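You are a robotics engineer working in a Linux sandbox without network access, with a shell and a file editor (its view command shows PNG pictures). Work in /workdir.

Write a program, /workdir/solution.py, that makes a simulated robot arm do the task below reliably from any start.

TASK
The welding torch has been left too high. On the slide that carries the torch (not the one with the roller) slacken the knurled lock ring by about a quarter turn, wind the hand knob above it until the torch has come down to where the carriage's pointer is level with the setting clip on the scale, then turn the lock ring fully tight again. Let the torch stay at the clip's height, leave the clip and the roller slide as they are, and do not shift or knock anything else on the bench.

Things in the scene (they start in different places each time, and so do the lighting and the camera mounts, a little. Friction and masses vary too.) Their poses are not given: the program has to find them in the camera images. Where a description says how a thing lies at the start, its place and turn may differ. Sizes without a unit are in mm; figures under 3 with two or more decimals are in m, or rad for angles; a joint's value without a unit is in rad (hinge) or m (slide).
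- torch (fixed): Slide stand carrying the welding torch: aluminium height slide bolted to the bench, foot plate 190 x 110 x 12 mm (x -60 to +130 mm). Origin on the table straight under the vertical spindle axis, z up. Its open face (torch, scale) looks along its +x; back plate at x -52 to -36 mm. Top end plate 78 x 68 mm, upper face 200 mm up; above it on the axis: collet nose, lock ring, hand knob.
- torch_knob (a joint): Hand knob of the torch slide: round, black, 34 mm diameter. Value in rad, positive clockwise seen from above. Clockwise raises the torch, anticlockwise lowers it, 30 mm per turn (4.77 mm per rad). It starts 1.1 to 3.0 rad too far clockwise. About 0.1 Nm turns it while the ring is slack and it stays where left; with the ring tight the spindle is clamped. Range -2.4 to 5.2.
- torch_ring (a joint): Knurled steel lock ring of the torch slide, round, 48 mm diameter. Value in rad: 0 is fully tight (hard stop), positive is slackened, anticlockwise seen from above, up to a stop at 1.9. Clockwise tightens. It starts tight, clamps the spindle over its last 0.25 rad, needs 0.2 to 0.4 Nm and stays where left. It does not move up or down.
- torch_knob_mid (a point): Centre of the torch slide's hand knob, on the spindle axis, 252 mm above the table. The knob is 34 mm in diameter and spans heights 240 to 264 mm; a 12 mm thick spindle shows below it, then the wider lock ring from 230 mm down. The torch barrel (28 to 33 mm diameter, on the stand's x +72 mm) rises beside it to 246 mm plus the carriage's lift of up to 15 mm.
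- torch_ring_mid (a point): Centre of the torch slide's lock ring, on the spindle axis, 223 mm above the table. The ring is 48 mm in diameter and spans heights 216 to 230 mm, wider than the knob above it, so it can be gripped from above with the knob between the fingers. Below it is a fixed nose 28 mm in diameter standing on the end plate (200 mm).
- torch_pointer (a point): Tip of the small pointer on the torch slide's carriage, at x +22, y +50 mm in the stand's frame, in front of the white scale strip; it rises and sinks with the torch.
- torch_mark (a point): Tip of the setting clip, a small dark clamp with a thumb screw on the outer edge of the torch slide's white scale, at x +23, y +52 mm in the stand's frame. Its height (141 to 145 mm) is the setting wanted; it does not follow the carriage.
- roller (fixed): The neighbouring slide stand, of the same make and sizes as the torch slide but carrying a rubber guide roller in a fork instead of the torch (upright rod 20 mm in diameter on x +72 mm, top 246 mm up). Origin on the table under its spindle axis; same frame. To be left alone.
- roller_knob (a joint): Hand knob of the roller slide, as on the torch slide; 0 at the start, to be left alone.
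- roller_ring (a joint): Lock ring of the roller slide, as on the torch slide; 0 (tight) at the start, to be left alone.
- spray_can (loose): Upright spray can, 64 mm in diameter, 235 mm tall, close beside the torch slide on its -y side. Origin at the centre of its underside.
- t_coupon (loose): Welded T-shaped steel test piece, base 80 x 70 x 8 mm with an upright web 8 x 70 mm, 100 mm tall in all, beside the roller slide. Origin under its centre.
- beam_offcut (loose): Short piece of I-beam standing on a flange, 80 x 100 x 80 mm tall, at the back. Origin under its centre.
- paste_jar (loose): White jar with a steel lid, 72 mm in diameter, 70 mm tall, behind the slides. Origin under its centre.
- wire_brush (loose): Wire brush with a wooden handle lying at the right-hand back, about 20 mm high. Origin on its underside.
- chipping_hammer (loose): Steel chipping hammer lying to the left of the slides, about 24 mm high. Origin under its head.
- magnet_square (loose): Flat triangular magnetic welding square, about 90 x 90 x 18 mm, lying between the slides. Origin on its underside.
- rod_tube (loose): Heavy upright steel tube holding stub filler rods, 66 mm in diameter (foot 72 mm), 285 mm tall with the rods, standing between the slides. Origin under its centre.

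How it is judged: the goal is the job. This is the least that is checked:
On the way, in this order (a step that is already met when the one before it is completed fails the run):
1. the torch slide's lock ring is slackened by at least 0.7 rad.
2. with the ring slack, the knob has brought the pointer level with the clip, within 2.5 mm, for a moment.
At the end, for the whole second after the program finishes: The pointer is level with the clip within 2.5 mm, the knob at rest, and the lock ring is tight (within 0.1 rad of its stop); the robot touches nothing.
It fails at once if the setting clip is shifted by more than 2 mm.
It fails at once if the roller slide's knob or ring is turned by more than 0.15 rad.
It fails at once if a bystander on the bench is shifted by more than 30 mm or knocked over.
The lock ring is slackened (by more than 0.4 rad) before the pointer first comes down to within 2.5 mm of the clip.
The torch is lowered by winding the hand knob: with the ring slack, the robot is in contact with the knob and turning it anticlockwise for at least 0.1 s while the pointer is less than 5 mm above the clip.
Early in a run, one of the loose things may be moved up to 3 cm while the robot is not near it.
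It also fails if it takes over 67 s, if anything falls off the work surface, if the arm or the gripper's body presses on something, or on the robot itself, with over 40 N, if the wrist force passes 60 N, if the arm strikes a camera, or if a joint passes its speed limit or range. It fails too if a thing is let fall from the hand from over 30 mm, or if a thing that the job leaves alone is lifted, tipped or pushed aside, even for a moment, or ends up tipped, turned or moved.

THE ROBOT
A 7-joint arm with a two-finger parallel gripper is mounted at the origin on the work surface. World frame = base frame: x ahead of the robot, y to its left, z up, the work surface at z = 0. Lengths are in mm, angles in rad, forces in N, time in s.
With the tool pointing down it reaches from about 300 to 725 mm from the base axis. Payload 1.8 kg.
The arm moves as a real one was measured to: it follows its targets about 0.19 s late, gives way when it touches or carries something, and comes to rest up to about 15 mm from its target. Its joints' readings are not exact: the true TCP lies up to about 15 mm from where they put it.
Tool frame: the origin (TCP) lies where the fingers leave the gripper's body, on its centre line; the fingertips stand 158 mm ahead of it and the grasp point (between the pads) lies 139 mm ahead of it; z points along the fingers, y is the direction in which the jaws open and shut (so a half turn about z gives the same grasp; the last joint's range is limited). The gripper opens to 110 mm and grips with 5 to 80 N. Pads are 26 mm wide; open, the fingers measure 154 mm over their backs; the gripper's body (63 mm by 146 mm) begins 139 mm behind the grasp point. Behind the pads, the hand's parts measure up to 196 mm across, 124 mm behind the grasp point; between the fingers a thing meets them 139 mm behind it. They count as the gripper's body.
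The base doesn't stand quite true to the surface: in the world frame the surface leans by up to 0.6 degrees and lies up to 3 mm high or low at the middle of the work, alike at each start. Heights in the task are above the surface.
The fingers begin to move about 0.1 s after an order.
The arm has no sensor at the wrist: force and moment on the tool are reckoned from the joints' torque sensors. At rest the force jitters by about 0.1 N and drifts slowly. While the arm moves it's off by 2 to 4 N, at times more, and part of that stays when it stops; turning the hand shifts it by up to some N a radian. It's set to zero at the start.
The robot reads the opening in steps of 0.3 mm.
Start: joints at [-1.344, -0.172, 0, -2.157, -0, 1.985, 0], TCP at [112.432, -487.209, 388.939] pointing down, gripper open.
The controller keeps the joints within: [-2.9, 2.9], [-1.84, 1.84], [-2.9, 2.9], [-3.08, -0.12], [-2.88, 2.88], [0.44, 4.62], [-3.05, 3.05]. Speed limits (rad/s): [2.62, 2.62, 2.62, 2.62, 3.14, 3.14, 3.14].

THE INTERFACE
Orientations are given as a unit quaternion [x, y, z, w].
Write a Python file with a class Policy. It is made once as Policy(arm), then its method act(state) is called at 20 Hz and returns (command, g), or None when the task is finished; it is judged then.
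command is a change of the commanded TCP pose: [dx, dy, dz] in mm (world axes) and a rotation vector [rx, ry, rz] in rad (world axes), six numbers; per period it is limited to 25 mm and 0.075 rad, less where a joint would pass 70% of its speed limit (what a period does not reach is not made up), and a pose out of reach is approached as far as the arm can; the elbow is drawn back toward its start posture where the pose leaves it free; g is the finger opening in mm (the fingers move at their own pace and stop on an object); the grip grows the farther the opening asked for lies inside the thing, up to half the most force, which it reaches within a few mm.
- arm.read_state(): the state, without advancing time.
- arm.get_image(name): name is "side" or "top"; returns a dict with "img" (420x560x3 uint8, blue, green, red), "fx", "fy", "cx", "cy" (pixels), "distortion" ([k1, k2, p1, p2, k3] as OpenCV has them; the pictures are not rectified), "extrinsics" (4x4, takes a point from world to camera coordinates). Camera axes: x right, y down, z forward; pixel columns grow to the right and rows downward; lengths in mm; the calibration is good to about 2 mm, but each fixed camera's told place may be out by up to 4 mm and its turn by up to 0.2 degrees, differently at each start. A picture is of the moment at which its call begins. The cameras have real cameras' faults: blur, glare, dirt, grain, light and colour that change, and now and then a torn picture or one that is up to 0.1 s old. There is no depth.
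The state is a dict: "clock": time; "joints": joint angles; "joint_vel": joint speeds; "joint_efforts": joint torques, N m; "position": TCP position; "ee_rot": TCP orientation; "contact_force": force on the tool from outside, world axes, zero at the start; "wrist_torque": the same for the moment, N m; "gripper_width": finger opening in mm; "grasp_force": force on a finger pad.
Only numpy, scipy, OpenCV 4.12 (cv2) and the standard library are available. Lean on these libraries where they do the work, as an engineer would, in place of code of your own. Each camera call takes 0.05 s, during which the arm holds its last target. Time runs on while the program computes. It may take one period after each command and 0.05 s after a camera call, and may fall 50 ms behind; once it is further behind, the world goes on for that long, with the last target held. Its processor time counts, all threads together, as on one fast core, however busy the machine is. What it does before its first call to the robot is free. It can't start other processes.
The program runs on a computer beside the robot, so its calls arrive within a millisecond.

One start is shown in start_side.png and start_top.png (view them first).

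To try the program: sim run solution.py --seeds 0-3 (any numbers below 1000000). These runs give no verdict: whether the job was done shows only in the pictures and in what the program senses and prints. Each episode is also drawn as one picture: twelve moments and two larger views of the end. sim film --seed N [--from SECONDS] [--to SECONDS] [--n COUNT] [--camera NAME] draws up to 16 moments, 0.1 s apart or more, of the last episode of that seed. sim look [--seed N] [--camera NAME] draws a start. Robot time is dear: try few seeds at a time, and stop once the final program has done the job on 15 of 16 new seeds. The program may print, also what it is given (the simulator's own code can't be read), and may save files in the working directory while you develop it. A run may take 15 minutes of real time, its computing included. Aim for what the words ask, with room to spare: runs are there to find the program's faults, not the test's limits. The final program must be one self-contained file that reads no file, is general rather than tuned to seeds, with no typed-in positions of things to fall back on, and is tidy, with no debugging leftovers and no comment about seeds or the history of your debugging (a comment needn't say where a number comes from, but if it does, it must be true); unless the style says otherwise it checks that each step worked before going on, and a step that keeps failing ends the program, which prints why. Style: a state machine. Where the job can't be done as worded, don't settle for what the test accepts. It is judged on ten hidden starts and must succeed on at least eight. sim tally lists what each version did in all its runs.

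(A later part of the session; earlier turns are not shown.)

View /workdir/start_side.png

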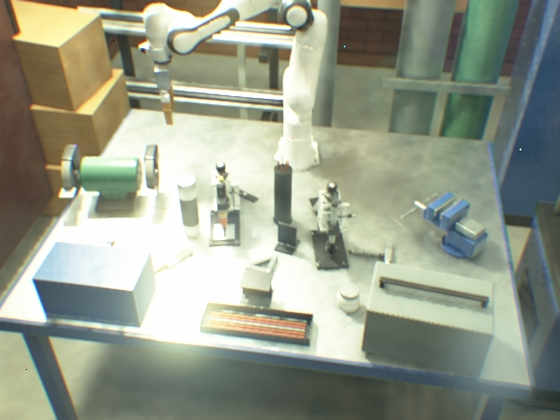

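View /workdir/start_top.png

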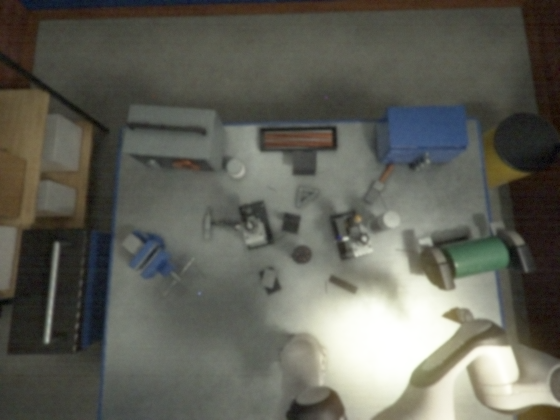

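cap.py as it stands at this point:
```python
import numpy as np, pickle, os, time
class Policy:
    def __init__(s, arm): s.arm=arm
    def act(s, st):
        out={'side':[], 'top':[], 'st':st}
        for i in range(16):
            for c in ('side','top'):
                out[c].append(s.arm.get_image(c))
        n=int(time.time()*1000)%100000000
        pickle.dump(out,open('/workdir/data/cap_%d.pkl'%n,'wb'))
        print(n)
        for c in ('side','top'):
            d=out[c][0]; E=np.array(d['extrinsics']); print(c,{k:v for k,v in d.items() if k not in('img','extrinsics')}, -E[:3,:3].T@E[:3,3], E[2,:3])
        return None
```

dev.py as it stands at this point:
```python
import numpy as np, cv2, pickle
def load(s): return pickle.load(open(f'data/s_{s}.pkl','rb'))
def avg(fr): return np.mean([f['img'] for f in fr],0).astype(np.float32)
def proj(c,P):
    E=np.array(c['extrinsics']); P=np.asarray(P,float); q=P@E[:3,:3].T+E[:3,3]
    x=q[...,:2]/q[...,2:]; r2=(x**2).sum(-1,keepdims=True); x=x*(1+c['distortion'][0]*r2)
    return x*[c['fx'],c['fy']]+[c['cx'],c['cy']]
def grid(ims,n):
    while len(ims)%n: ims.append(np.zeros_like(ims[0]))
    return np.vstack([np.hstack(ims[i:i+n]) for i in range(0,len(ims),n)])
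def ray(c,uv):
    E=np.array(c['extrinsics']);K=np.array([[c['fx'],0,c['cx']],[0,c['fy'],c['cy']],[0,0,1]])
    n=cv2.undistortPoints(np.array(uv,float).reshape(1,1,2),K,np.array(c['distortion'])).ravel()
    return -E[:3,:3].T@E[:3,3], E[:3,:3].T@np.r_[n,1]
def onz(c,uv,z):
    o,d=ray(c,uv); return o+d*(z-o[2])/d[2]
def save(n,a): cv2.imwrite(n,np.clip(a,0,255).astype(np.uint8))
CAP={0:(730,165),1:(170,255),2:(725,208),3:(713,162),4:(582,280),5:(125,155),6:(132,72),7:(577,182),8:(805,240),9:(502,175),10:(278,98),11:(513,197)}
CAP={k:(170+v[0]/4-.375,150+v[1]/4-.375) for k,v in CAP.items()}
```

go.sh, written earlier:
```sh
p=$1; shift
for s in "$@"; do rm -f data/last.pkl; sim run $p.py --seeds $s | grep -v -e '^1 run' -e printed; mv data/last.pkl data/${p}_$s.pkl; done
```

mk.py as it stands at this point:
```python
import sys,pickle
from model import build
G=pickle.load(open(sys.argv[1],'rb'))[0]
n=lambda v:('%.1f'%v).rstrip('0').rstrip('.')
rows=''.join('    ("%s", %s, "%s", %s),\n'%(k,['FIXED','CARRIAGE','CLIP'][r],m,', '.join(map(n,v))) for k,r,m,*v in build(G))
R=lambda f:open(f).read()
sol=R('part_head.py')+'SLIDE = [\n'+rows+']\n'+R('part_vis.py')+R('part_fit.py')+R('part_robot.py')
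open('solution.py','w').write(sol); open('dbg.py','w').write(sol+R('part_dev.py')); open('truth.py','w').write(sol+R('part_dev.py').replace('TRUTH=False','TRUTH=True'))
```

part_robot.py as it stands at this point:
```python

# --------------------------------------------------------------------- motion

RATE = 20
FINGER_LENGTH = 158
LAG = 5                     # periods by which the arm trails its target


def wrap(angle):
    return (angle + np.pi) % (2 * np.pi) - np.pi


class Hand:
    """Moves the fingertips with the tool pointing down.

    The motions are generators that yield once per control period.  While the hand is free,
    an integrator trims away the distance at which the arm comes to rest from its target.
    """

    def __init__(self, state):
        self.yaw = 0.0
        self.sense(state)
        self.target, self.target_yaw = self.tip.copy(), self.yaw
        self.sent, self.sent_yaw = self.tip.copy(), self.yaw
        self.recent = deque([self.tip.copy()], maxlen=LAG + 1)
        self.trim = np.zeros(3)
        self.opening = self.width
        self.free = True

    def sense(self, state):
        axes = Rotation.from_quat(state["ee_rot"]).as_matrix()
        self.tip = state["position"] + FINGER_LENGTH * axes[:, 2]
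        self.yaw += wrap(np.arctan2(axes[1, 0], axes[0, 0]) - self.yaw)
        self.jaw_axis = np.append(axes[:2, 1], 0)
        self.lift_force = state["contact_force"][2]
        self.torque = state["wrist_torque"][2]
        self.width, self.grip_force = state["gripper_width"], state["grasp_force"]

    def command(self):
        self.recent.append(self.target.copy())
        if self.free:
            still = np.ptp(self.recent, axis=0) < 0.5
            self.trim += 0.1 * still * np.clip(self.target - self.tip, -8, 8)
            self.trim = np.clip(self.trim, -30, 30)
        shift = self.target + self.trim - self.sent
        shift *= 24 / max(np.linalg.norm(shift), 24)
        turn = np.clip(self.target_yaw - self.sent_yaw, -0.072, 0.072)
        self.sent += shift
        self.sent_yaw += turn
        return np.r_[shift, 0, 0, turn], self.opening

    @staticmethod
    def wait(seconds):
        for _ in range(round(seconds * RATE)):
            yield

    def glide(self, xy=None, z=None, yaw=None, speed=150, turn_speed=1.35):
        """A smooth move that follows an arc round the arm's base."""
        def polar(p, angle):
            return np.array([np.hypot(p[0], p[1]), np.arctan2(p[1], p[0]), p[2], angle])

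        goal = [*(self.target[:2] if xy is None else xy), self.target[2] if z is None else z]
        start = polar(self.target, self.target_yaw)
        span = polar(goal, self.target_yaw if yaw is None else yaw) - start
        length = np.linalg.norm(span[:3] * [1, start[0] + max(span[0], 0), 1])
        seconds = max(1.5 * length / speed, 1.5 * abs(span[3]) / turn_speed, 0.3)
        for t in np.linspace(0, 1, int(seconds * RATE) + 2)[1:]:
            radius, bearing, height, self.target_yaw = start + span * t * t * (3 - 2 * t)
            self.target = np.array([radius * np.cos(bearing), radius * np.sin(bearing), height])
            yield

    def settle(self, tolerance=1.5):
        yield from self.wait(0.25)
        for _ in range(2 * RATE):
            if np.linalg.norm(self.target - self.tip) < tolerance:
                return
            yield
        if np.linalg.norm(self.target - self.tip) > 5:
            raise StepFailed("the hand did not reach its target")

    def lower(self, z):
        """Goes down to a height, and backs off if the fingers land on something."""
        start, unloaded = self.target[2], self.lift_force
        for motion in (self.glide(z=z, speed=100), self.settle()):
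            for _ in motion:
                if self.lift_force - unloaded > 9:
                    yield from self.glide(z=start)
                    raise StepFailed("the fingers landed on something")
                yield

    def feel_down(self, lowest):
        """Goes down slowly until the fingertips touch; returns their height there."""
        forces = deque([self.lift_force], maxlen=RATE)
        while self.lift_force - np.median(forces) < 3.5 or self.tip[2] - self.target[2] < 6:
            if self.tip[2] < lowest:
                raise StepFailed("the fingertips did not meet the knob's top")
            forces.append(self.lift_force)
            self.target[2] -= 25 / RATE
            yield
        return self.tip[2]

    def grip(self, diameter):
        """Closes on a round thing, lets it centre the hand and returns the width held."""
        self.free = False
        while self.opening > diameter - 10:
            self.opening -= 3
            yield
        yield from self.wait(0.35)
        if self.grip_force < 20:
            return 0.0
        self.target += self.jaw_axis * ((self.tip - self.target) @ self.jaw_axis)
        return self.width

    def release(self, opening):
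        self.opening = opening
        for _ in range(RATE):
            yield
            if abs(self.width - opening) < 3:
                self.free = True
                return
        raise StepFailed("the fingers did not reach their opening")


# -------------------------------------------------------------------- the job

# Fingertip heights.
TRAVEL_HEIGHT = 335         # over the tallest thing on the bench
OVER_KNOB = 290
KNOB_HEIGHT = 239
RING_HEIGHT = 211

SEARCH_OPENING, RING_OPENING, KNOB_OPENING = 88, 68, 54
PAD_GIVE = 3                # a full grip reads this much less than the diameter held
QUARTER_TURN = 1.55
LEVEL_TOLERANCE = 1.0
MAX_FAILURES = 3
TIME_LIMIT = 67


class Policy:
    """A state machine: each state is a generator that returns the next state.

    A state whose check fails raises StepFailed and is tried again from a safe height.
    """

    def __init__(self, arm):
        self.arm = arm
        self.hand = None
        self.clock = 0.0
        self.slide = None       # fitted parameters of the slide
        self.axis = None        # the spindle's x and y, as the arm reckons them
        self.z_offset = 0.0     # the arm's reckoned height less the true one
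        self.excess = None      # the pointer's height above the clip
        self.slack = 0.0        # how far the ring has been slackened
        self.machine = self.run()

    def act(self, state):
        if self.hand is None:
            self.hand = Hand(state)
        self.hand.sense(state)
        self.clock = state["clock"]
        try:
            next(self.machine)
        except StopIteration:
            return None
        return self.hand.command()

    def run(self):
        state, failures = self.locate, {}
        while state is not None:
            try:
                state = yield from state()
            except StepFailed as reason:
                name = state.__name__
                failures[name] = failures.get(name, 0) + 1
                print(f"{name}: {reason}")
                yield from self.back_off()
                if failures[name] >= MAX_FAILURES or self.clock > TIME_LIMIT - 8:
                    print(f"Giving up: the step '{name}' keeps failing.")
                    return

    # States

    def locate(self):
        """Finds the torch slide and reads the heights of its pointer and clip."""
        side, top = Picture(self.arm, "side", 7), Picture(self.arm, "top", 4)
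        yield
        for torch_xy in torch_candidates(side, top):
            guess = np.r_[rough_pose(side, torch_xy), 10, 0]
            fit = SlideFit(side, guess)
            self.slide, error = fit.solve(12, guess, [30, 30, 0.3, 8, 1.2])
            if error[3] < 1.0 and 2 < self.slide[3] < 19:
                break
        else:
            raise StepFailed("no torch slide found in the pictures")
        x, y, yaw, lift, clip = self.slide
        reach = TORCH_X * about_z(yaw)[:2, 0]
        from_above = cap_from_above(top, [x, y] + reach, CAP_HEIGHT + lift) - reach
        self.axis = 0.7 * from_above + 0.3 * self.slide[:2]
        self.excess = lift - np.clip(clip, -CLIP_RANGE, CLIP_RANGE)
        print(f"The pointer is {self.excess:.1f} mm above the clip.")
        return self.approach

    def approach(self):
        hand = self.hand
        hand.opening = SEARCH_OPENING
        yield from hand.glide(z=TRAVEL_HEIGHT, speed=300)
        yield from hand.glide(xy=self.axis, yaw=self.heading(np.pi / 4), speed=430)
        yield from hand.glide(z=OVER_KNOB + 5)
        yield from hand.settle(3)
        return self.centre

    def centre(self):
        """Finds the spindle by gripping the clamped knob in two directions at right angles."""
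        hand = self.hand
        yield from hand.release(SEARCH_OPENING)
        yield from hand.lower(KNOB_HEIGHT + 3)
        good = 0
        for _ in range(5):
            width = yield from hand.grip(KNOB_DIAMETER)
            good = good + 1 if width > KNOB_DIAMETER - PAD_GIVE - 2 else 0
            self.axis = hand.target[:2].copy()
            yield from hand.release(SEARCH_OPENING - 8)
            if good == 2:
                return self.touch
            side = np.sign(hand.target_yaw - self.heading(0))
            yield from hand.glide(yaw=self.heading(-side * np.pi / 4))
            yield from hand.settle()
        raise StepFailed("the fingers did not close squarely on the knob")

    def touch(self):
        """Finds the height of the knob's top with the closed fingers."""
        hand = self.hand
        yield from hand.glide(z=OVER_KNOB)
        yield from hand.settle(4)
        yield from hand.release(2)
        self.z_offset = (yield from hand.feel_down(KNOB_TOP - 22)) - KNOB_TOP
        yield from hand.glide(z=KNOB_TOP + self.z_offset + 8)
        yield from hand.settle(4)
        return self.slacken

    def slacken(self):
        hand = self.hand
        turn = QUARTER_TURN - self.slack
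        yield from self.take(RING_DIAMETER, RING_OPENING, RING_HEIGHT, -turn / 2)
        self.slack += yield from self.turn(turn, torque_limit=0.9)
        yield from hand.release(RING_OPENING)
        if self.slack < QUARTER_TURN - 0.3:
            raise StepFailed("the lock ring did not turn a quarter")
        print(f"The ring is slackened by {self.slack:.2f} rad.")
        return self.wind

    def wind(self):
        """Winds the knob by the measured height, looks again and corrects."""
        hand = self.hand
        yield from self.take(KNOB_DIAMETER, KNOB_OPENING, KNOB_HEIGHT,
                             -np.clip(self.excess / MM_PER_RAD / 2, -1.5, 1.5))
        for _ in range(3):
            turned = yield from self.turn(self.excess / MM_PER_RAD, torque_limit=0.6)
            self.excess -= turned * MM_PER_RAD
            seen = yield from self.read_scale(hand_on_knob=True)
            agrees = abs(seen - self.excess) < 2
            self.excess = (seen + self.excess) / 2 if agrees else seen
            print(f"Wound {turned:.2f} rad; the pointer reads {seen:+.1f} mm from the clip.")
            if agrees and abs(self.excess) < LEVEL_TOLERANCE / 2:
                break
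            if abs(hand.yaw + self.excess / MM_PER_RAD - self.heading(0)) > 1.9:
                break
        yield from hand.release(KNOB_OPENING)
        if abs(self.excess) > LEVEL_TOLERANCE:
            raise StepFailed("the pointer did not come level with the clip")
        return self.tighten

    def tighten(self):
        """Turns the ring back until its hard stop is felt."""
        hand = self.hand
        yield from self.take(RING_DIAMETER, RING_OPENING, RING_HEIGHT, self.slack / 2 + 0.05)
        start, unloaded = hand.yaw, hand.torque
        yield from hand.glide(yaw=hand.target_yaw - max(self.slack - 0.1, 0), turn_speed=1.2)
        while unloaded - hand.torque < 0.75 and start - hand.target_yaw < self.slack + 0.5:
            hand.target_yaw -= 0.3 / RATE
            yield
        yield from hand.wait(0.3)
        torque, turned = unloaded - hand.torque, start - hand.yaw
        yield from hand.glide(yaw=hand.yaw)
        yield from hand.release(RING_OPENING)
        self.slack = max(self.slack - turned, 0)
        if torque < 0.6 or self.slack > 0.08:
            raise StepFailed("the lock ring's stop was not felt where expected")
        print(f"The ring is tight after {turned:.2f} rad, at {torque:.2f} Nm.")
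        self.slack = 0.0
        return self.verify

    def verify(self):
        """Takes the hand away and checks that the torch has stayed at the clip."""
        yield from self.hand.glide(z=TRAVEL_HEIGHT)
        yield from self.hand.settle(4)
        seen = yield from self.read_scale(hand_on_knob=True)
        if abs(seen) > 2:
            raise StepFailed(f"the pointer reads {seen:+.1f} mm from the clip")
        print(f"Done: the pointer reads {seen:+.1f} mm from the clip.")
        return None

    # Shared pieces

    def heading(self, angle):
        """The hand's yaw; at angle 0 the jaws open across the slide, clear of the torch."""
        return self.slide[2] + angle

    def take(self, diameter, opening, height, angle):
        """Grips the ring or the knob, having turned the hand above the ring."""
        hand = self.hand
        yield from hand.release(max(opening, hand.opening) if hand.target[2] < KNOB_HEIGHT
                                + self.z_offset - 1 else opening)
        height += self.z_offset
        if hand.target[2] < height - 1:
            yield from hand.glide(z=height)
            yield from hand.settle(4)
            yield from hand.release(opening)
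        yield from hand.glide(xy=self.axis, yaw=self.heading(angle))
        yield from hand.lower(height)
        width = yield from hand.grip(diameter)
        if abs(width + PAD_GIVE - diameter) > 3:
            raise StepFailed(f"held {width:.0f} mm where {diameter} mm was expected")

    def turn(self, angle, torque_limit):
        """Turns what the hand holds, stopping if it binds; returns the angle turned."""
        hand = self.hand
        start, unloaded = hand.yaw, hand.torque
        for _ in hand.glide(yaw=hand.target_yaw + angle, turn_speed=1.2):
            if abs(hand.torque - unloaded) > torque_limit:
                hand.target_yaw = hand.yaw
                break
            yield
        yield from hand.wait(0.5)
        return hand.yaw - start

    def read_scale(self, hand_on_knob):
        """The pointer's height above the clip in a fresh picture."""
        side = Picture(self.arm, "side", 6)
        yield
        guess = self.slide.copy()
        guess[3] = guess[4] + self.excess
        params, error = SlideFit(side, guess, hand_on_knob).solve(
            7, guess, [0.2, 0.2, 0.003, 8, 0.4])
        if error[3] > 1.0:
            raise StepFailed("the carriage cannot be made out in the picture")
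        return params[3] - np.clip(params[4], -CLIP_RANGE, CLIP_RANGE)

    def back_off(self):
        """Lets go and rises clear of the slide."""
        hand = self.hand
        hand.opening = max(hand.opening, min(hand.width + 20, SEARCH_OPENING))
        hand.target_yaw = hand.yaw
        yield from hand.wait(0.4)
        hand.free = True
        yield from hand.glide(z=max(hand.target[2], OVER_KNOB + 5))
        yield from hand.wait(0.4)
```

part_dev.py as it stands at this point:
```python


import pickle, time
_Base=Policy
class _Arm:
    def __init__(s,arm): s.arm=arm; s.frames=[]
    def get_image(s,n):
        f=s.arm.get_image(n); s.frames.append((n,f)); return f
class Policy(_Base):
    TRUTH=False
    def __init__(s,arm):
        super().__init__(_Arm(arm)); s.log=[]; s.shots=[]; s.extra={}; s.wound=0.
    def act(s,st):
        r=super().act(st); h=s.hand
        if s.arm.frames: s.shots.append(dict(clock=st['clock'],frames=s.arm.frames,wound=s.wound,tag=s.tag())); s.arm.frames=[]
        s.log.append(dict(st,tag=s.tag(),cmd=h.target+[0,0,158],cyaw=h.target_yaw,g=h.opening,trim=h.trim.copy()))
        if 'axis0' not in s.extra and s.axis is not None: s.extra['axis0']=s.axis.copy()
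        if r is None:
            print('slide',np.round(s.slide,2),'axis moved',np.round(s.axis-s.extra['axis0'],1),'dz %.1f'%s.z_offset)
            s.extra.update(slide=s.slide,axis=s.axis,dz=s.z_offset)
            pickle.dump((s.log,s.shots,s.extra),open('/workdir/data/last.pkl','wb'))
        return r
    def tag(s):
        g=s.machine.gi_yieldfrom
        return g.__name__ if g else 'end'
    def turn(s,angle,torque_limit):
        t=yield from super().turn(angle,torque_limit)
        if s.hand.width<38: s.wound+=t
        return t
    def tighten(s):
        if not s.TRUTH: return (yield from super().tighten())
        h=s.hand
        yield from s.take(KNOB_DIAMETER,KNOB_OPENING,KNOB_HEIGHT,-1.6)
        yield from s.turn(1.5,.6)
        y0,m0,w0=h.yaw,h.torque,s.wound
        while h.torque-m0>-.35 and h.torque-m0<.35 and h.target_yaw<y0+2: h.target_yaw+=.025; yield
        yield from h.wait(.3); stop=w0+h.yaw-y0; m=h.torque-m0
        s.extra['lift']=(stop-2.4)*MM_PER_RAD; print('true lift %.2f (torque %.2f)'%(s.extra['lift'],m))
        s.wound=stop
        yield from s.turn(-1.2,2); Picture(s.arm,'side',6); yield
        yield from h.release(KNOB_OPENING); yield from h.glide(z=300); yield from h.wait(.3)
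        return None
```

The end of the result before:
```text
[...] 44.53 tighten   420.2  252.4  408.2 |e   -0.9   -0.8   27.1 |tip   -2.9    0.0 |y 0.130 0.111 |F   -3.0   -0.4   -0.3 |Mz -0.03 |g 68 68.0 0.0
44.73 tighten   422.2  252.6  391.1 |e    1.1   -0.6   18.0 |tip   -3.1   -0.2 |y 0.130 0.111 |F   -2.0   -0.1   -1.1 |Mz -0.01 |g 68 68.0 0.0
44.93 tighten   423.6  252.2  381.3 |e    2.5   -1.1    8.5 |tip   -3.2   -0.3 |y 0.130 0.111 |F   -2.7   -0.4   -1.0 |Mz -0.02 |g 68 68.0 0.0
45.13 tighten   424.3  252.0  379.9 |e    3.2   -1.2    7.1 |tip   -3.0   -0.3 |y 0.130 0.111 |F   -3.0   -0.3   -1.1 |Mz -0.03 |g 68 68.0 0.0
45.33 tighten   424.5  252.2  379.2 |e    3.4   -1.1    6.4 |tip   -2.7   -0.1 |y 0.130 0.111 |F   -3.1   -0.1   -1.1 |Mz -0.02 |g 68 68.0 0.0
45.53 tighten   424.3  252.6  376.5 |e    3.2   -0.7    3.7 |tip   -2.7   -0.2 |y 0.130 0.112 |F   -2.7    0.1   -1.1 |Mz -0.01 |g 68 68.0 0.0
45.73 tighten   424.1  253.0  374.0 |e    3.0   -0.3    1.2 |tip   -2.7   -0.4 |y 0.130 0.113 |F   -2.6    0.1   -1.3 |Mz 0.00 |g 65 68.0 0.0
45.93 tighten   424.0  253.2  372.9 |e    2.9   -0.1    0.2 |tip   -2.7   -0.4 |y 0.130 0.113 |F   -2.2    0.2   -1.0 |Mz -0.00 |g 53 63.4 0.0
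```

```bash
cd /workdir; python3 - <<'E'
s=open('part_robot.py').read()
a=s.index('        start, unloaded = hand.yaw, hand.torque\n        yield from hand.glide(yaw=hand.target_yaw - max'); b=s.index('        self.slack = 0.0\n        return self.verify')
s=s[:a]+'''        start, torques = hand.yaw, [hand.torque]
        for _ in hand.glide(yaw=hand.target_yaw - max(self.slack - 0.1, 0), turn_speed=1.2):
            torques.append(hand.torque)
            yield
        running = np.median(torques)
        while hand.torque - running < 0.4 and start - hand.target_yaw < self.slack + 0.35:
            hand.target_yaw -= 0.3 / RATE
            yield
        yield from hand.wait(0.3)
        rise, turned = hand.torque - running, start - hand.yaw
        yield from hand.glide(yaw=hand.yaw)
        yield from hand.release(RING_OPENING)
        self.slack = max(self.slack - turned, 0)
        if rise < 0.15 or self.slack > 0.06:
            raise StepFailed("the lock ring's stop was not felt where expected")
        print(f"The ring met its stop after {turned:.2f} rad (torque up by {rise:.2f} Nm).")
'''+s[b:]
s=s.replace('88, 68, 54','88, 72, 54')
open('part_robot.py','w').write(s)
E
python3 mk.py G_2.2_Y.pkl; bash go.sh truth 1 4 6 9
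```

```text
seed 1: ran (45.04 s, 1.24 s of it while the program computed)
  peaks (forces smoothed over 0.04 s; joint_speed as a share of its limit): {'wrist_N': 6.59, 'joint_speed': 0.43}
    The pointer is 8.3 mm above the clip.
    The ring is slackened by 1.52 rad.
    Wound 1.69 rad; the pointer reads +0.6 mm from the clip.
    true lift 10.49 (torque 0.33)
    slide [ 5.6719e+02 -1.5789e+02 -3.1000e-01  9.8600e+00  1.6000e+00] axis moved [  7.1 -12.1] dz 0.8
seed 1 drawn, picture: /workdir/pics/film_15_1.png
seed 4: ran (48.93 s, 1.23 s of it while the program computed)
  peaks (forces smoothed over 0.04 s; joint_speed as a share of its limit): {'wrist_N': 6.25, 'joint_speed': 0.42}
    The pointer is 14.5 mm above the clip.
    The ring is slackened by 1.52 rad.
    Wound 3.00 rad; the pointer reads -0.1 mm from the clip.
    true lift 14.68 (torque -0.65)
    slide [ 6.1654e+02  1.7382e+02 -3.7000e-01  1.4440e+01 -4.0000e-02] axis moved [12.5 -4.3] dz 3.4
seed 4 drawn, picture: /workdir/pics/film_16_4.png
seed 6: ran (56.03 s, 1.63 s of it while the program computed)
  peaks (forces smoothed over 0.04 s; joint_speed as a share of its limit): {'wrist_N': 7.31, 'joint_speed': 0.42}
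    The pointer is 12.3 mm above the clip.
    slacken: the lock ring did not turn a quarter
    The ring is slackened by 1.51 rad.
    Wound 1.14 rad; the pointer reads +7.4 mm from the clip.
    Wound 0.30 rad; the pointer reads +5.7 mm from the clip.
    Wound 1.15 rad; the pointer reads -0.0 mm from the clip.
    true lift 6.02 (torque -0.33)
    slide [ 3.9310e+02 -2.4369e+02  2.5000e-01  1.4290e+01  2.5600e+00] axis moved [  1.1 -11.4] dz -0.1
seed 6 drawn, picture: /workdir/pics/film_17_6.png
seed 9: ran (48.23 s, 1.38 s of it while the program computed)
  peaks (forces smoothed over 0.04 s; joint_speed as a share of its limit): {'wrist_N': 6.56, 'joint_speed': 0.42}
    The pointer is 12.6 mm above the clip.
    The ring is slackened by 1.52 rad.
    Wound 2.44 rad; the pointer reads +1.0 mm from the clip.
    Wound 0.18 rad; the pointer reads +0.3 mm from the clip.
    true lift 12.10 (torque -1.24)
    slide [ 4.6254e+02  8.5910e+01  6.0000e-02  1.2160e+01 -4.9000e-01] axis moved [ 6.  -7.3] dz 2.4
seed 9 drawn, picture: /workdir/pics/film_18_9.png
```

```bash
cd /workdir; cat > plot.py <<'E'
import pickle,sys,numpy as np,cv2
from scipy.spatial.transform import Rotation as Rot
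rows=[]
for f in sys.argv[1:]:
    log=pickle.load(open(f'data/{f}.pkl','rb'))[0]; im=np.full((400,1800,3),255,np.uint8)
    t=np.array([l['clock'] for l in log]); X=t*30
    R=Rot.from_quat([l['ee_rot'] for l in log]).as_matrix(); yaw=np.unwrap(np.arctan2(R[:,1,0],R[:,0,0]))
    for v in(-1,-.5,0,.5,1): cv2.line(im,(0,int(200-v*150)),(1800,int(200-v*150)),(200,200,200))
    for k in range(0,60,5): cv2.putText(im,str(k),(k*30,395),0,.5,(0,0,0))
    def pl(y,c): cv2.polylines(im,[np.c_[X,200-y].astype(np.int32)],False,c,1,cv2.LINE_AA)
    pl(np.array([l['wrist_torque'][2] for l in log])*150,(0,0,255)); pl(yaw*75,(255,0,0)); pl(np.array([l['grasp_force'] for l in log])*4,(0,160,0))
    pl((np.array([l['cyaw'] for l in log])-yaw)*300,(0,200,200));pl(np.array([l['contact_force'][2] for l in log])*15,(200,0,200))
    pl(np.array([l['joint_efforts'][6] for l in log])*150,(0,0,0))
    cv2.putText(im,f,(5,20),0,.7,(0,0,0)); rows.append(im)
cv2.imwrite('a.png',np.vstack(rows))
E
python3 plot.py truth_1 truth_4 truth_6 truth_9
```

View /workdir/a.png

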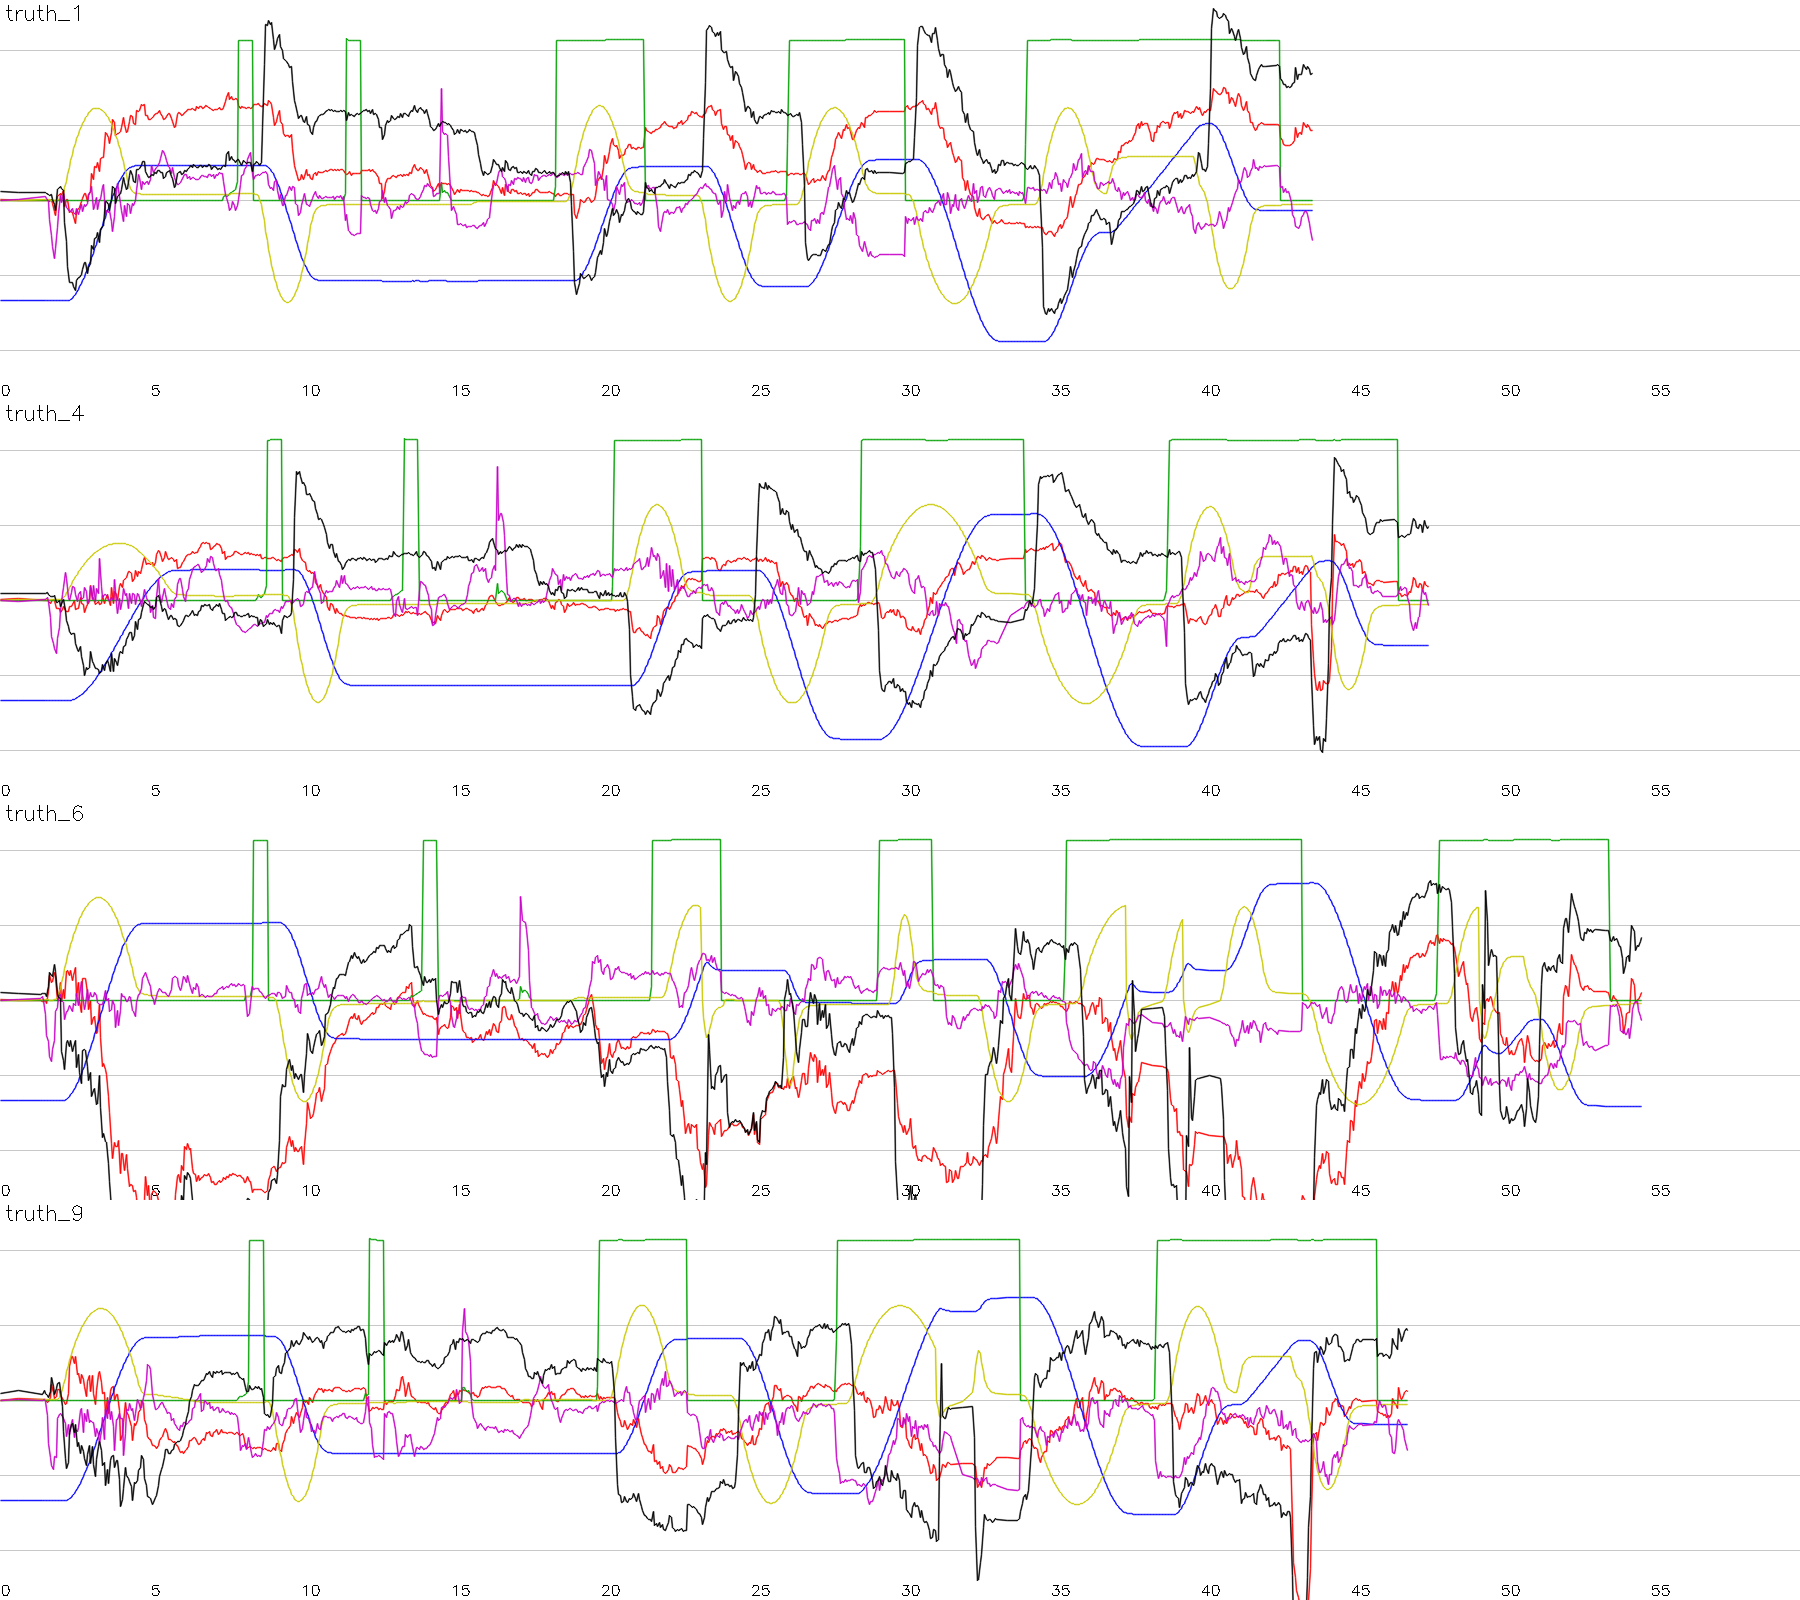

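```bash
cd /workdir; python3 - <<'E'
s=open('part_robot.py').read()
def cut(s,a,b,new):
    i=s.index(a); j=s.index(b,i); return s[:i]+new+s[j:]
s=cut(s,'    def release(self, opening):','# ------------------------------------------------------------------- ' [:20],'''    def turn(self, angle):
        """Turns what the hand holds; returns the angle turned."""
        start = self.yaw
        yield from self.glide(yaw=self.target_yaw + angle, turn_speed=1.2)
        yield from self.wait(0.45)
        return self.yaw - start

    def turn_to_stop(self, expected):
        """Turns clockwise until a hard stop is felt; returns the angle turned.

        The torque reading drifts with the hand's angle, so the stop is told by a sudden rise.
        """
        start = self.yaw
        if expected > 0.2:
            yield from self.glide(yaw=self.target_yaw - expected + 0.12, turn_speed=1.2)
        torques = deque([self.torque], maxlen=RATE // 2)
        while start - self.target_yaw < expected + 0.35:
            if self.torque - min(torques) > 0.5 and start - self.yaw > expected - 0.04:
                break
            torques.append(self.torque)
            self.target_yaw -= 0.3 / RATE
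            yield
        yield from self.wait(0.2)
        return start - self.yaw

    def set_opening(self, opening):
        self.opening = opening
        for _ in range(RATE):
            yield
            if abs(self.width - opening) < 3:
                return
        raise StepFailed("the fingers did not reach their opening")

    def release(self, opening):
        """Lets go; returns the torque that the fingers were holding."""
        loaded = self.torque
        yield from self.set_opening(opening)
        self.free = True
        return abs(self.torque - loaded)


''')
s=cut(s,'    def slacken(self):','    def verify(self):','''    def slacken(self):
        hand = self.hand
        yield from self.take(RING_DIAMETER, RING_OPENING, RING_HEIGHT, -QUARTER_TURN / 2)
        turned = yield from hand.turn(QUARTER_TURN)
        torque = yield from hand.release(RING_OPENING)
        if turned < QUARTER_TURN - 0.2 or torque > BINDING_TORQUE + 0.15:
            raise StepFailed(f"the lock ring did not turn freely ({torque:.2f} Nm)")
        self.slack = turned
        print(f"The ring is slackened by {turned:.2f} rad ({torque:.2f} Nm).")
        return self.wind

    def wind(self):
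        """Winds the knob by the measured height, looks again and corrects."""
        hand = self.hand
        yield from self.take(KNOB_DIAMETER, KNOB_OPENING, KNOB_HEIGHT,
                             -np.clip(self.excess / MM_PER_RAD / 2, -1.5, 1.5))
        for _ in range(3):
            turned = yield from hand.turn(self.excess / MM_PER_RAD)
            self.excess -= turned * MM_PER_RAD
            seen = yield from self.read_scale(hand_on_knob=True)
            agrees = abs(seen - self.excess) < 2
            self.excess = (seen + self.excess) / 2 if agrees else seen
            print(f"Wound {turned:.2f} rad; the pointer reads {seen:+.1f} mm from the clip.")
            if agrees and abs(self.excess) < LEVEL_TOLERANCE / 2:
                break
            if abs(hand.yaw + self.excess / MM_PER_RAD - self.heading(0)) > 1.9:
                break
        yield from hand.release(KNOB_OPENING)
        if abs(self.excess) > LEVEL_TOLERANCE:
            raise StepFailed("the pointer did not come level with the clip")
        return self.tighten

    def tighten(self):
        """Turns the ring back until its hard stop is felt."""
        hand = self.hand
        yield from self.take(RING_DIAMETER, RING_OPENING, RING_HEIGHT, self.slack / 2 + 0.05)
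        turned = yield from hand.turn_to_stop(self.slack)
        self.slack = max(self.slack - turned, 0)
        torque = yield from hand.release(RING_OPENING)
        if torque < BINDING_TORQUE or self.slack > 0.05:
            raise StepFailed(f"the lock ring's stop was not felt ({torque:.2f} Nm)")
        print(f"The ring met its stop after {turned:.2f} rad ({torque:.2f} Nm).")
        return self.verify

''')
s=cut(s,'    def take(self','    def read_scale','''    def take(self, diameter, opening, height, angle):
        """Grips the ring or the knob; the open hand only ever turns above the ring."""
        hand = self.hand
        height += self.z_offset
        if hand.target[2] < height - 1:
            yield from hand.glide(z=height)
        hand.opening = RING_OPENING
        yield from hand.glide(xy=self.axis, yaw=self.heading(angle))
        yield from hand.set_opening(opening)
        yield from hand.lower(height)
        width = yield from hand.grip(diameter)
        if abs(width + PAD_GIVE - diameter) > 3:
            raise StepFailed(f"held {width:.0f} mm where {diameter} mm was expected")

''')
s=s.replace('''        hand.opening = RING_OPENING
        yield from hand.glide(xy=self.axis''','''        hand.opening = opening
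        yield from hand.glide(xy=self.axis''').replace('''            yield from hand.glide(z=height)
        hand.opening''','''            yield from hand.glide(z=height)
            yield from hand.settle(6)
        hand.opening''')
s=s.replace('''        yield from hand.release(SEARCH_OPENING)
''','''        yield from hand.set_opening(SEARCH_OPENING)
''').replace('yield from hand.release(2)','yield from hand.set_opening(2)')
s=s.replace('QUARTER_TURN = 1.55\n','QUARTER_TURN = 1.57\nBINDING_TORQUE = 0.5        # Nm; more than the ring needs while it is free to turn\n')
s=s.replace('''        if np.linalg.norm(self.target - self.tip) > 5:''','''        if np.linalg.norm(self.target - self.tip) > tolerance + 4:''')
s=s.replace('''        yield from hand.glide(z=KNOB_TOP + self.z_offset + 8)
        yield from hand.settle(4)
''','''        yield from hand.glide(z=KNOB_TOP + self.z_offset + 10)
        yield from hand.settle(6)
''').replace('''        yield from hand.settle(3)
''','''        yield from hand.settle(5)
''').replace('''        yield from hand.glide(z=OVER_KNOB)
        yield from hand.settle(4)''','''        yield from hand.glide(z=OVER_KNOB + 3)
        yield from hand.settle(7)''').replace('self.glide(z=z, speed=100), self.settle())','self.glide(z=z, speed=100), self.settle(2.5))')
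open('part_robot.py','w').write(s)
d=open('part_dev.py').read()
d=cut(d,'    def turn(s,angle','    def tighten','')
d=d.replace("        r=super().act(st); h=s.hand\n","""        y0=s.hand.yaw if s.hand else 0
        r=super().act(st); h=s.hand
        if h.grip_force>20 and h.width<38: s.wound+=h.yaw-y0
""").replace("trim=h.trim.copy()","trim=h.trim.copy(),wound=s.wound")
d=cut(d,'        yield from s.turn(1.5','        yield from h.release(KNOB','''        yield from h.turn(1.6)
        y0=h.yaw; ms=[h.torque]*4; ws=[s.wound]*4
        while max(ms[-4:])-h.torque<.5 and h.target_yaw<y0+1.7:
            ms.append(h.torque); ws.append(s.wound); h.target_yaw+=.025; yield
        k=len(ms)-1
        while ms[k]<max(ms[-4:])-.2: k-=1
        s.extra['lift']=(ws[k]+.012-2.4)*MM_PER_RAD; print('true lift %.2f'%s.extra['lift'],np.round(ms[-5:]+[h.torque],2))
''').replace("yield from h.glide(z=300); yield from h.wait(.3)","yield from h.glide(z=300)")
open('part_dev.py','w').write(d)
E
python3 mk.py G_2.2_Y.pkl; python3 - <<'E'
import pickle,numpy as np
from scipy.spatial.transform import Rotation as Rot
for s in(4,9):
    log,shots,ex=pickle.load(open(f'data/truth_{s}.pkl','rb'))
    R=Rot.from_quat([l['ee_rot'] for l in log]).as_matrix(); yaw=np.unwrap(np.arctan2(R[:,1,0],R[:,0,0])); m=np.array([l['wrist_torque'][2] for l in log])
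    g=np.array([l['grasp_force']>20 and l['gripper_width']<38 for l in log]); w=np.cumsum(np.r_[0,np.diff(yaw)]*g)
    k=np.argmin(m[2:]-m[:-2]); print(s,np.round(m[k-2:k+5],2),np.round((w[k-2:k+5]-2.4)*4.775,2))
E
bash go.sh dbg 6; bash go.sh truth 12 13 14 15
```

```text
4 [ 0.23  0.2   0.19 -0.17 -0.4  -0.49 -0.6 ] [13.93 14.05 14.17 14.29 14.38 14.46 14.55]
9 [-0.3  -0.31 -0.33 -0.82 -1.08 -1.18 -1.27] [11.47 11.59 11.71 11.82 11.9  11.98 12.04]
seed 6: ran (42.32 s, 1.32 s of it while the program computed)
  peaks (forces smoothed over 0.04 s; joint_speed as a share of its limit): {'wrist_N': 7.7, 'joint_speed': 0.42}
    The pointer is 12.3 mm above the clip.
    The ring is slackened by 1.54 rad (0.07 Nm).
    Wound 2.54 rad; the pointer reads +0.2 mm from the clip.
    The ring met its stop after 1.57 rad (0.93 Nm).
    Done: the pointer reads +0.4 mm from the clip.
    slide [ 3.9310e+02 -2.4369e+02  2.5000e-01  1.4290e+01  2.5600e+00] axis moved [  1.1 -11.4] dz -0.0
seed 6 drawn, picture: /workdir/pics/film_19_6.png
seed 12: ran (42.27 s, 1.07 s of it while the program computed)
  peaks (forces smoothed over 0.04 s; joint_speed as a share of its limit): {'wrist_N': 6.53, 'joint_speed': 0.42}
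    The pointer is 12.7 mm above the clip.
    The ring is slackened by 1.54 rad (0.20 Nm).
    Wound 2.62 rad; the pointer reads -0.6 mm from the clip.
    true lift 13.14 [-0.25 -0.26 -0.17 -0.25 -0.65 -0.79]
    slide [4.516e+02 8.557e+01 2.700e-01 1.379e+01 1.090e+00] axis moved [ 9.  -6.3] dz 2.2
seed 12 drawn, picture: /workdir/pics/film_20_12.png
seed 13: ran (41.44 s, 0.99 s of it while the program computed)
  peaks (forces smoothed over 0.04 s; joint_speed as a share of its limit): {'wrist_N': 6.85, 'joint_speed': 0.42}
    The pointer is 10.5 mm above the clip.
    The ring is slackened by 1.54 rad (0.21 Nm).
    Wound 2.16 rad; the pointer reads -0.1 mm from the clip.
    true lift 12.61 [0.76 0.84 0.76 0.75 0.74 0.23]
    slide [ 3.8676e+02 -2.0227e+02 -2.0000e-01  1.2470e+01  2.8300e+00] axis moved [  4.8 -11.2] dz 0.3
seed 13 drawn, picture: /workdir/pics/film_21_13.png
seed 14: ran (42.92 s, 1.07 s of it while the program computed)
  peaks (forces smoothed over 0.04 s; joint_speed as a share of its limit): {'wrist_N': 6.76, 'joint_speed': 0.42}
    The pointer is 11.2 mm above the clip.
    The ring is slackened by 1.54 rad (0.15 Nm).
    Wound 2.32 rad; the pointer reads -0.0 mm from the clip.
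    true lift 13.95 [-0.18 -0.17 -0.14 -0.1  -0.3  -0.73]
    slide [4.7156e+02 1.8314e+02 1.8000e-01 1.3250e+01 2.3000e+00] axis moved [ 7.5 -4.4] dz 3.3
seed 14 drawn, picture: /workdir/pics/film_22_14.png
seed 15: ran (41.68 s, 1.18 s of it while the program computed)
  peaks (forces smoothed over 0.04 s; joint_speed as a share of its limit): {'wrist_N': 7.55, 'joint_speed': 0.42}
    The pointer is 10.7 mm above the clip.
    The ring is slackened by 1.53 rad (0.13 Nm).
    Wound 2.21 rad; the pointer reads +0.1 mm from the clip.
    true lift 12.71 [ 0.37  0.45  0.52  0.56  0.51 -0.16]
    slide [ 6.0842e+02 -1.4549e+02 -6.0000e-02  1.2740e+01  2.1500e+00] axis moved [  8.2 -11.5] dz 1.1
seed 15 drawn, picture: /workdir/pics/film_23_15.png
```

```bash
cd /workdir; cat > cap.py <<'E'
import pickle
class Policy:
    def __init__(s, arm): s.arm=arm
    def act(s, st):
        out={'side':[s.arm.get_image('side') for i in range(7)], 'top':[s.arm.get_image('top') for i in range(4)]}
        pickle.dump(out,open('/workdir/data/last.pkl','wb'))
E
for s in $(seq 16 47); do sim run cap.py --seeds $s >/dev/null; mv data/last.pkl data/s_$s.pkl; done
python3 - <<'E'
import pickle
for s in(12,13,14,15):
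    fr=pickle.load(open(f'data/truth_{s}.pkl','rb'))[1][0]['frames']
    pickle.dump({c:[f for n,f in fr if n==c] for c in('side','top')},open(f'data/s_{s}.pkl','wb'))
E
cat > t2.py <<'E'
import os; os.environ['OPENBLAS_NUM_THREADS']='1'
import solution as S, numpy as np, multiprocessing as mp, sys
from dev import *
np.set_printoptions(precision=2,suppress=True,linewidth=200)
class A:
    def __init__(s,d): s.d={k:list(d[k]) for k in('side','top')}
    def get_image(s,n): return s.d[n].pop(0)
def one(s):
    a=A(load(s)); side,top=S.Picture(a,'side',7),S.Picture(a,'top',4)
    c=S.torch_candidates(side,top); out=[]
    for xy in c:
        g=np.r_[S.rough_pose(side,xy),10,0]
        try: p,e=S.SlideFit(side,g).solve(12,g,[30,30,.3,8,1.2])
        except S.StepFailed: continue
        r=72*S.about_z(p[2])[:2,0]
        out.append((p,e,p-g,S.cap_from_above(top,p[:2]+r,244+p[3])-r-p[:2]))
    return out
if __name__=='__main__':
    R=mp.Pool(4).map(one,range(48))
    for s,o in enumerate(R): print(s,o[0][0],o[0][1][3:],o[0][2][:3],o[0][3],'| others',[k[1][3].round(2) for k in o[1:]])
    pickle.dump([o[0][0] for o in R],open('poses1.pkl','wb'))
E
python3 t2.py
```

```text
0 [426.68 276.68  -0.43  11.69   3.06] [0.16 0.22] [ 0.42  2.33 -0.01] [4.27 0.14] | others [np.float64(0.3)]
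1 [ 567.19 -157.89   -0.31    9.86    1.63] [0.19 0.35] [ 0.06 -1.9   0.03] [-5.76  6.35] | others [np.float64(0.41), np.float64(0.34)]
2 [457.46 289.78  -0.36  13.79   2.99] [0.18 0.28] [ 4.34  0.76 -0.02] [-11.94  -7.75] | others [np.float64(0.45), np.float64(0.32)]
3 [416.58 257.75   0.08  11.99   2.58] [0.27 0.33] [ 0.45 -0.94  0.02] [-5.65 -6.84] | others []
4 [616.46 173.83  -0.37  14.37  -0.17] [0.24 0.23] [ 0.33 -0.88  0.01] [-6.05  1.24] | others [np.float64(0.51), np.float64(0.42)]
5 [ 432.19 -219.38   -0.19   14.55    3.37] [0.15 0.25] [ 3.48  5.58 -0.05] [-5.91  1.12] | others [np.float64(0.62)]
6 [ 393.05 -243.69    0.25   14.27    2.54] [0.21 0.38] [ 4.63  1.82 -0.01] [-9.59 -4.95] | others [np.float64(0.62), np.float64(0.51)]
7 [465.18 139.95   0.02  10.25   1.39] [0.25 0.41] [-0.83  1.39 -0.  ] [-2.37 -2.91] | others []
8 [509.54 327.84  -0.05  14.13   1.92] [0.22 0.3 ] [-1.59 -1.48  0.01] [ 3.24 -1.2 ] | others [np.float64(0.47)]
9 [462.54  85.91   0.06  12.16  -0.48] [0.23 0.48] [2.41 0.23 0.  ] [ 0.72 -0.03] | others [np.float64(0.44), np.float64(0.37)]
10 [ 429.5  -152.76    0.13   12.12   -0.5 ] [0.31 0.6 ] [ 3.14 -0.57  0.03] [-8.34 -0.67] | others [np.float64(0.36)]
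11 [488.84  92.87  -0.42  11.73   1.89] [0.2  0.29] [ 2.59 -1.48  0.  ] [-4.26  1.2 ] | others []
12 [451.6   85.57   0.27  13.79   1.09] [0.22 0.53] [ 4.18 -0.92  0.01] [-1.67  6.25] | others []
13 [ 386.76 -202.27   -0.2    12.47    2.83] [0.22 0.35] [ 3.59  2.84 -0.02] [9.79 6.73] | others []
14 [471.56 183.14   0.18  13.25   2.3 ] [0.19 0.29] [ 1.4  -0.97  0.  ] [-9.15  9.77] | others []
15 [ 608.42 -145.49   -0.06   12.74    2.15] [0.2  0.27] [ 2.41  3.07 -0.04] [-6.34  2.94] | others [np.float64(0.46)]
16 [ 569.32 -236.63   -0.36   11.05    1.72] [0.17 0.5 ] [ 3.18 -1.34  0.02] [-11.84   1.86] | others []
17 [520.33 109.61   0.11  10.43   1.19] [0.23 0.32] [ 1.97 -1.21  0.01] [-5.44  0.52] | others [np.float64(0.53), np.float64(0.54)]
18 [ 497.17 -257.7    -0.36    9.98    1.23] [0.25 0.42] [ 1.03 -2.41  0.02] [-9.74 -4.  ] | others [np.float64(0.48)]
19 [ 488.08 -213.31    0.34   12.73    2.92] [0.23 0.36] [3.96 0.7  0.  ] [-4.11  4.24] | others [np.float64(0.38)]
20 [603.35 302.01   0.44  12.98   1.32] [0.22 0.35] [3.1  1.37 0.02] [-8.03  4.39] | others []
21 [448.67 293.28  -0.36  10.7    3.72] [0.23 0.3 ] [-0.45  2.27 -0.02] [8.6  1.17] | others []
22 [ 473.06 -239.02    0.15   10.01    3.31] [0.2  0.31] [1.36 1.03 0.01] [-3.73  1.22] | others []
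23 [ 464.13 -246.75    0.09   12.52    2.32] [0.26 0.3 ] [ 0.77  0.43 -0.01] [-4.47  5.26] | others [np.float64(0.58), np.float64(0.43)]
24 [521.   184.45  -0.17  10.93  -0.02] [0.22 0.27] [ 3.83 -0.44  0.01] [-10.55   4.71] | others [np.float64(0.53)]
25 [498.42 293.64   0.05  13.99   1.21] [0.23 0.28] [ 2.29 -0.04 -0.01] [-2.64 -9.4 ] | others [np.float64(0.52)]
26 [469.87 299.03  -0.15  13.43  -0.17] [0.29 0.67] [ 2.17 -0.02 -0.01] [-14.05  -0.81] | others []
27 [ 501.05 -168.78    0.43   13.37   -0.41] [0.21 0.39] [3.79 0.58 0.01] [-4.88 -4.84] | others [np.float64(0.35)]
28 [539.22 242.67  -0.41  15.89   2.66] [0.2 0.4] [ 3.09  0.96 -0.03] [-2.49 -3.79] | others []
29 [433.26 198.77  -0.2   13.57   0.9 ] [0.19 0.21] [1.52 0.06 0.02] [ 4.81 -7.09] | others []
30 [559.37 268.77   0.09  14.65   1.83] [0.18 0.28] [ 3.01 -2.04 -0.01] [-4.96 -1.8 ] | others []
31 [475.49 247.65  -0.41  11.05   3.08] [0.17 0.31] [ 5.23 -1.71  0.01] [7.76 2.29] | others []
32 [ 609.92 -208.82   -0.15   14.01    3.06] [0.16 0.27] [ 3.22  1.14 -0.01] [-7.13  2.74] | others [np.float64(0.56)]
33 [ 469.19 -128.39   -0.22   13.66    0.62] [0.26 0.34] [ 1.45  0.9  -0.  ] [-6.52 -3.77] | others []
34 [ 450.18 -255.04    0.15   11.39    0.49] [0.29 0.39] [-1.52  0.01  0.01] [-3.14 -3.44] | others [np.float64(0.57)]
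35 [ 556.78 -116.69   -0.2     9.8    -0.61] [0.18 0.5 ] [ 3.62  0.42 -0.02] [ 0.45 -0.54] | others [np.float64(0.45)]
36 [524.83 194.21   0.2   10.86   1.68] [0.24 0.37] [-1.9  -0.08 -0.02] [6.81 0.37] | others [np.float64(0.56), np.float64(0.75)]
37 [ 505.22 -222.64    0.19   12.45    2.39] [0.22 0.36] [3.06 0.25 0.01] [-7.4   2.15] | others [np.float64(0.41)]
38 [463.7  280.95  -0.39  15.79  -0.1 ] [0.23 0.49] [-0.55 -1.41  0.03] [ 1.21 -7.6 ] | others [np.float64(0.39)]
39 [488.03 208.74  -0.43  12.06   2.69] [0.28 0.39] [ 1.77 -0.62 -0.01] [ 1.29 -1.8 ] | others []
40 [ 527.17 -249.43   -0.39   12.49    0.79] [0.22 0.45] [ 1.05  6.55 -0.05] [-9.46 -8.93] | others [np.float64(0.47), np.float64(0.35)]
41 [ 405.76 -301.43   -0.23   14.07    2.93] [0.19 0.31] [ 0.34 -2.94  0.03] [-0.79  7.58] | others []
42 [551.08 234.41  -0.41  11.78   3.11] [0.33 0.38] [-1.18  0.06  0.01] [-2.05 -7.4 ] | others [np.float64(0.53)]
43 [575.59 215.79  -0.09  12.64   0.81] [0.24 0.24] [5.23 0.6  0.01] [-5.86 -8.12] | others [np.float64(0.5), np.float64(0.4)]
44 [ 453.2  -119.81    0.2    11.39   -0.09] [0.18 0.27] [4.03 1.08 0.02] [-5.28  2.65] | others []
45 [460.97 292.73   0.27  17.1   -0.08] [0.34 0.8 ] [2.55 1.24 0.01] [-2.94 -2.68] | others []
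46 [ 562.38 -129.46   -0.01   13.68    3.52] [0.23 0.28] [ 1.37  0.98 -0.03] [-8.17 -6.41] | others [np.float64(0.67), np.float64(0.35)]
47 [535.56 232.03  -0.34  11.12  -0.53] [0.15 0.18] [ 0.44  1.01 -0.  ] [-1.52 -1.87] | others []
```

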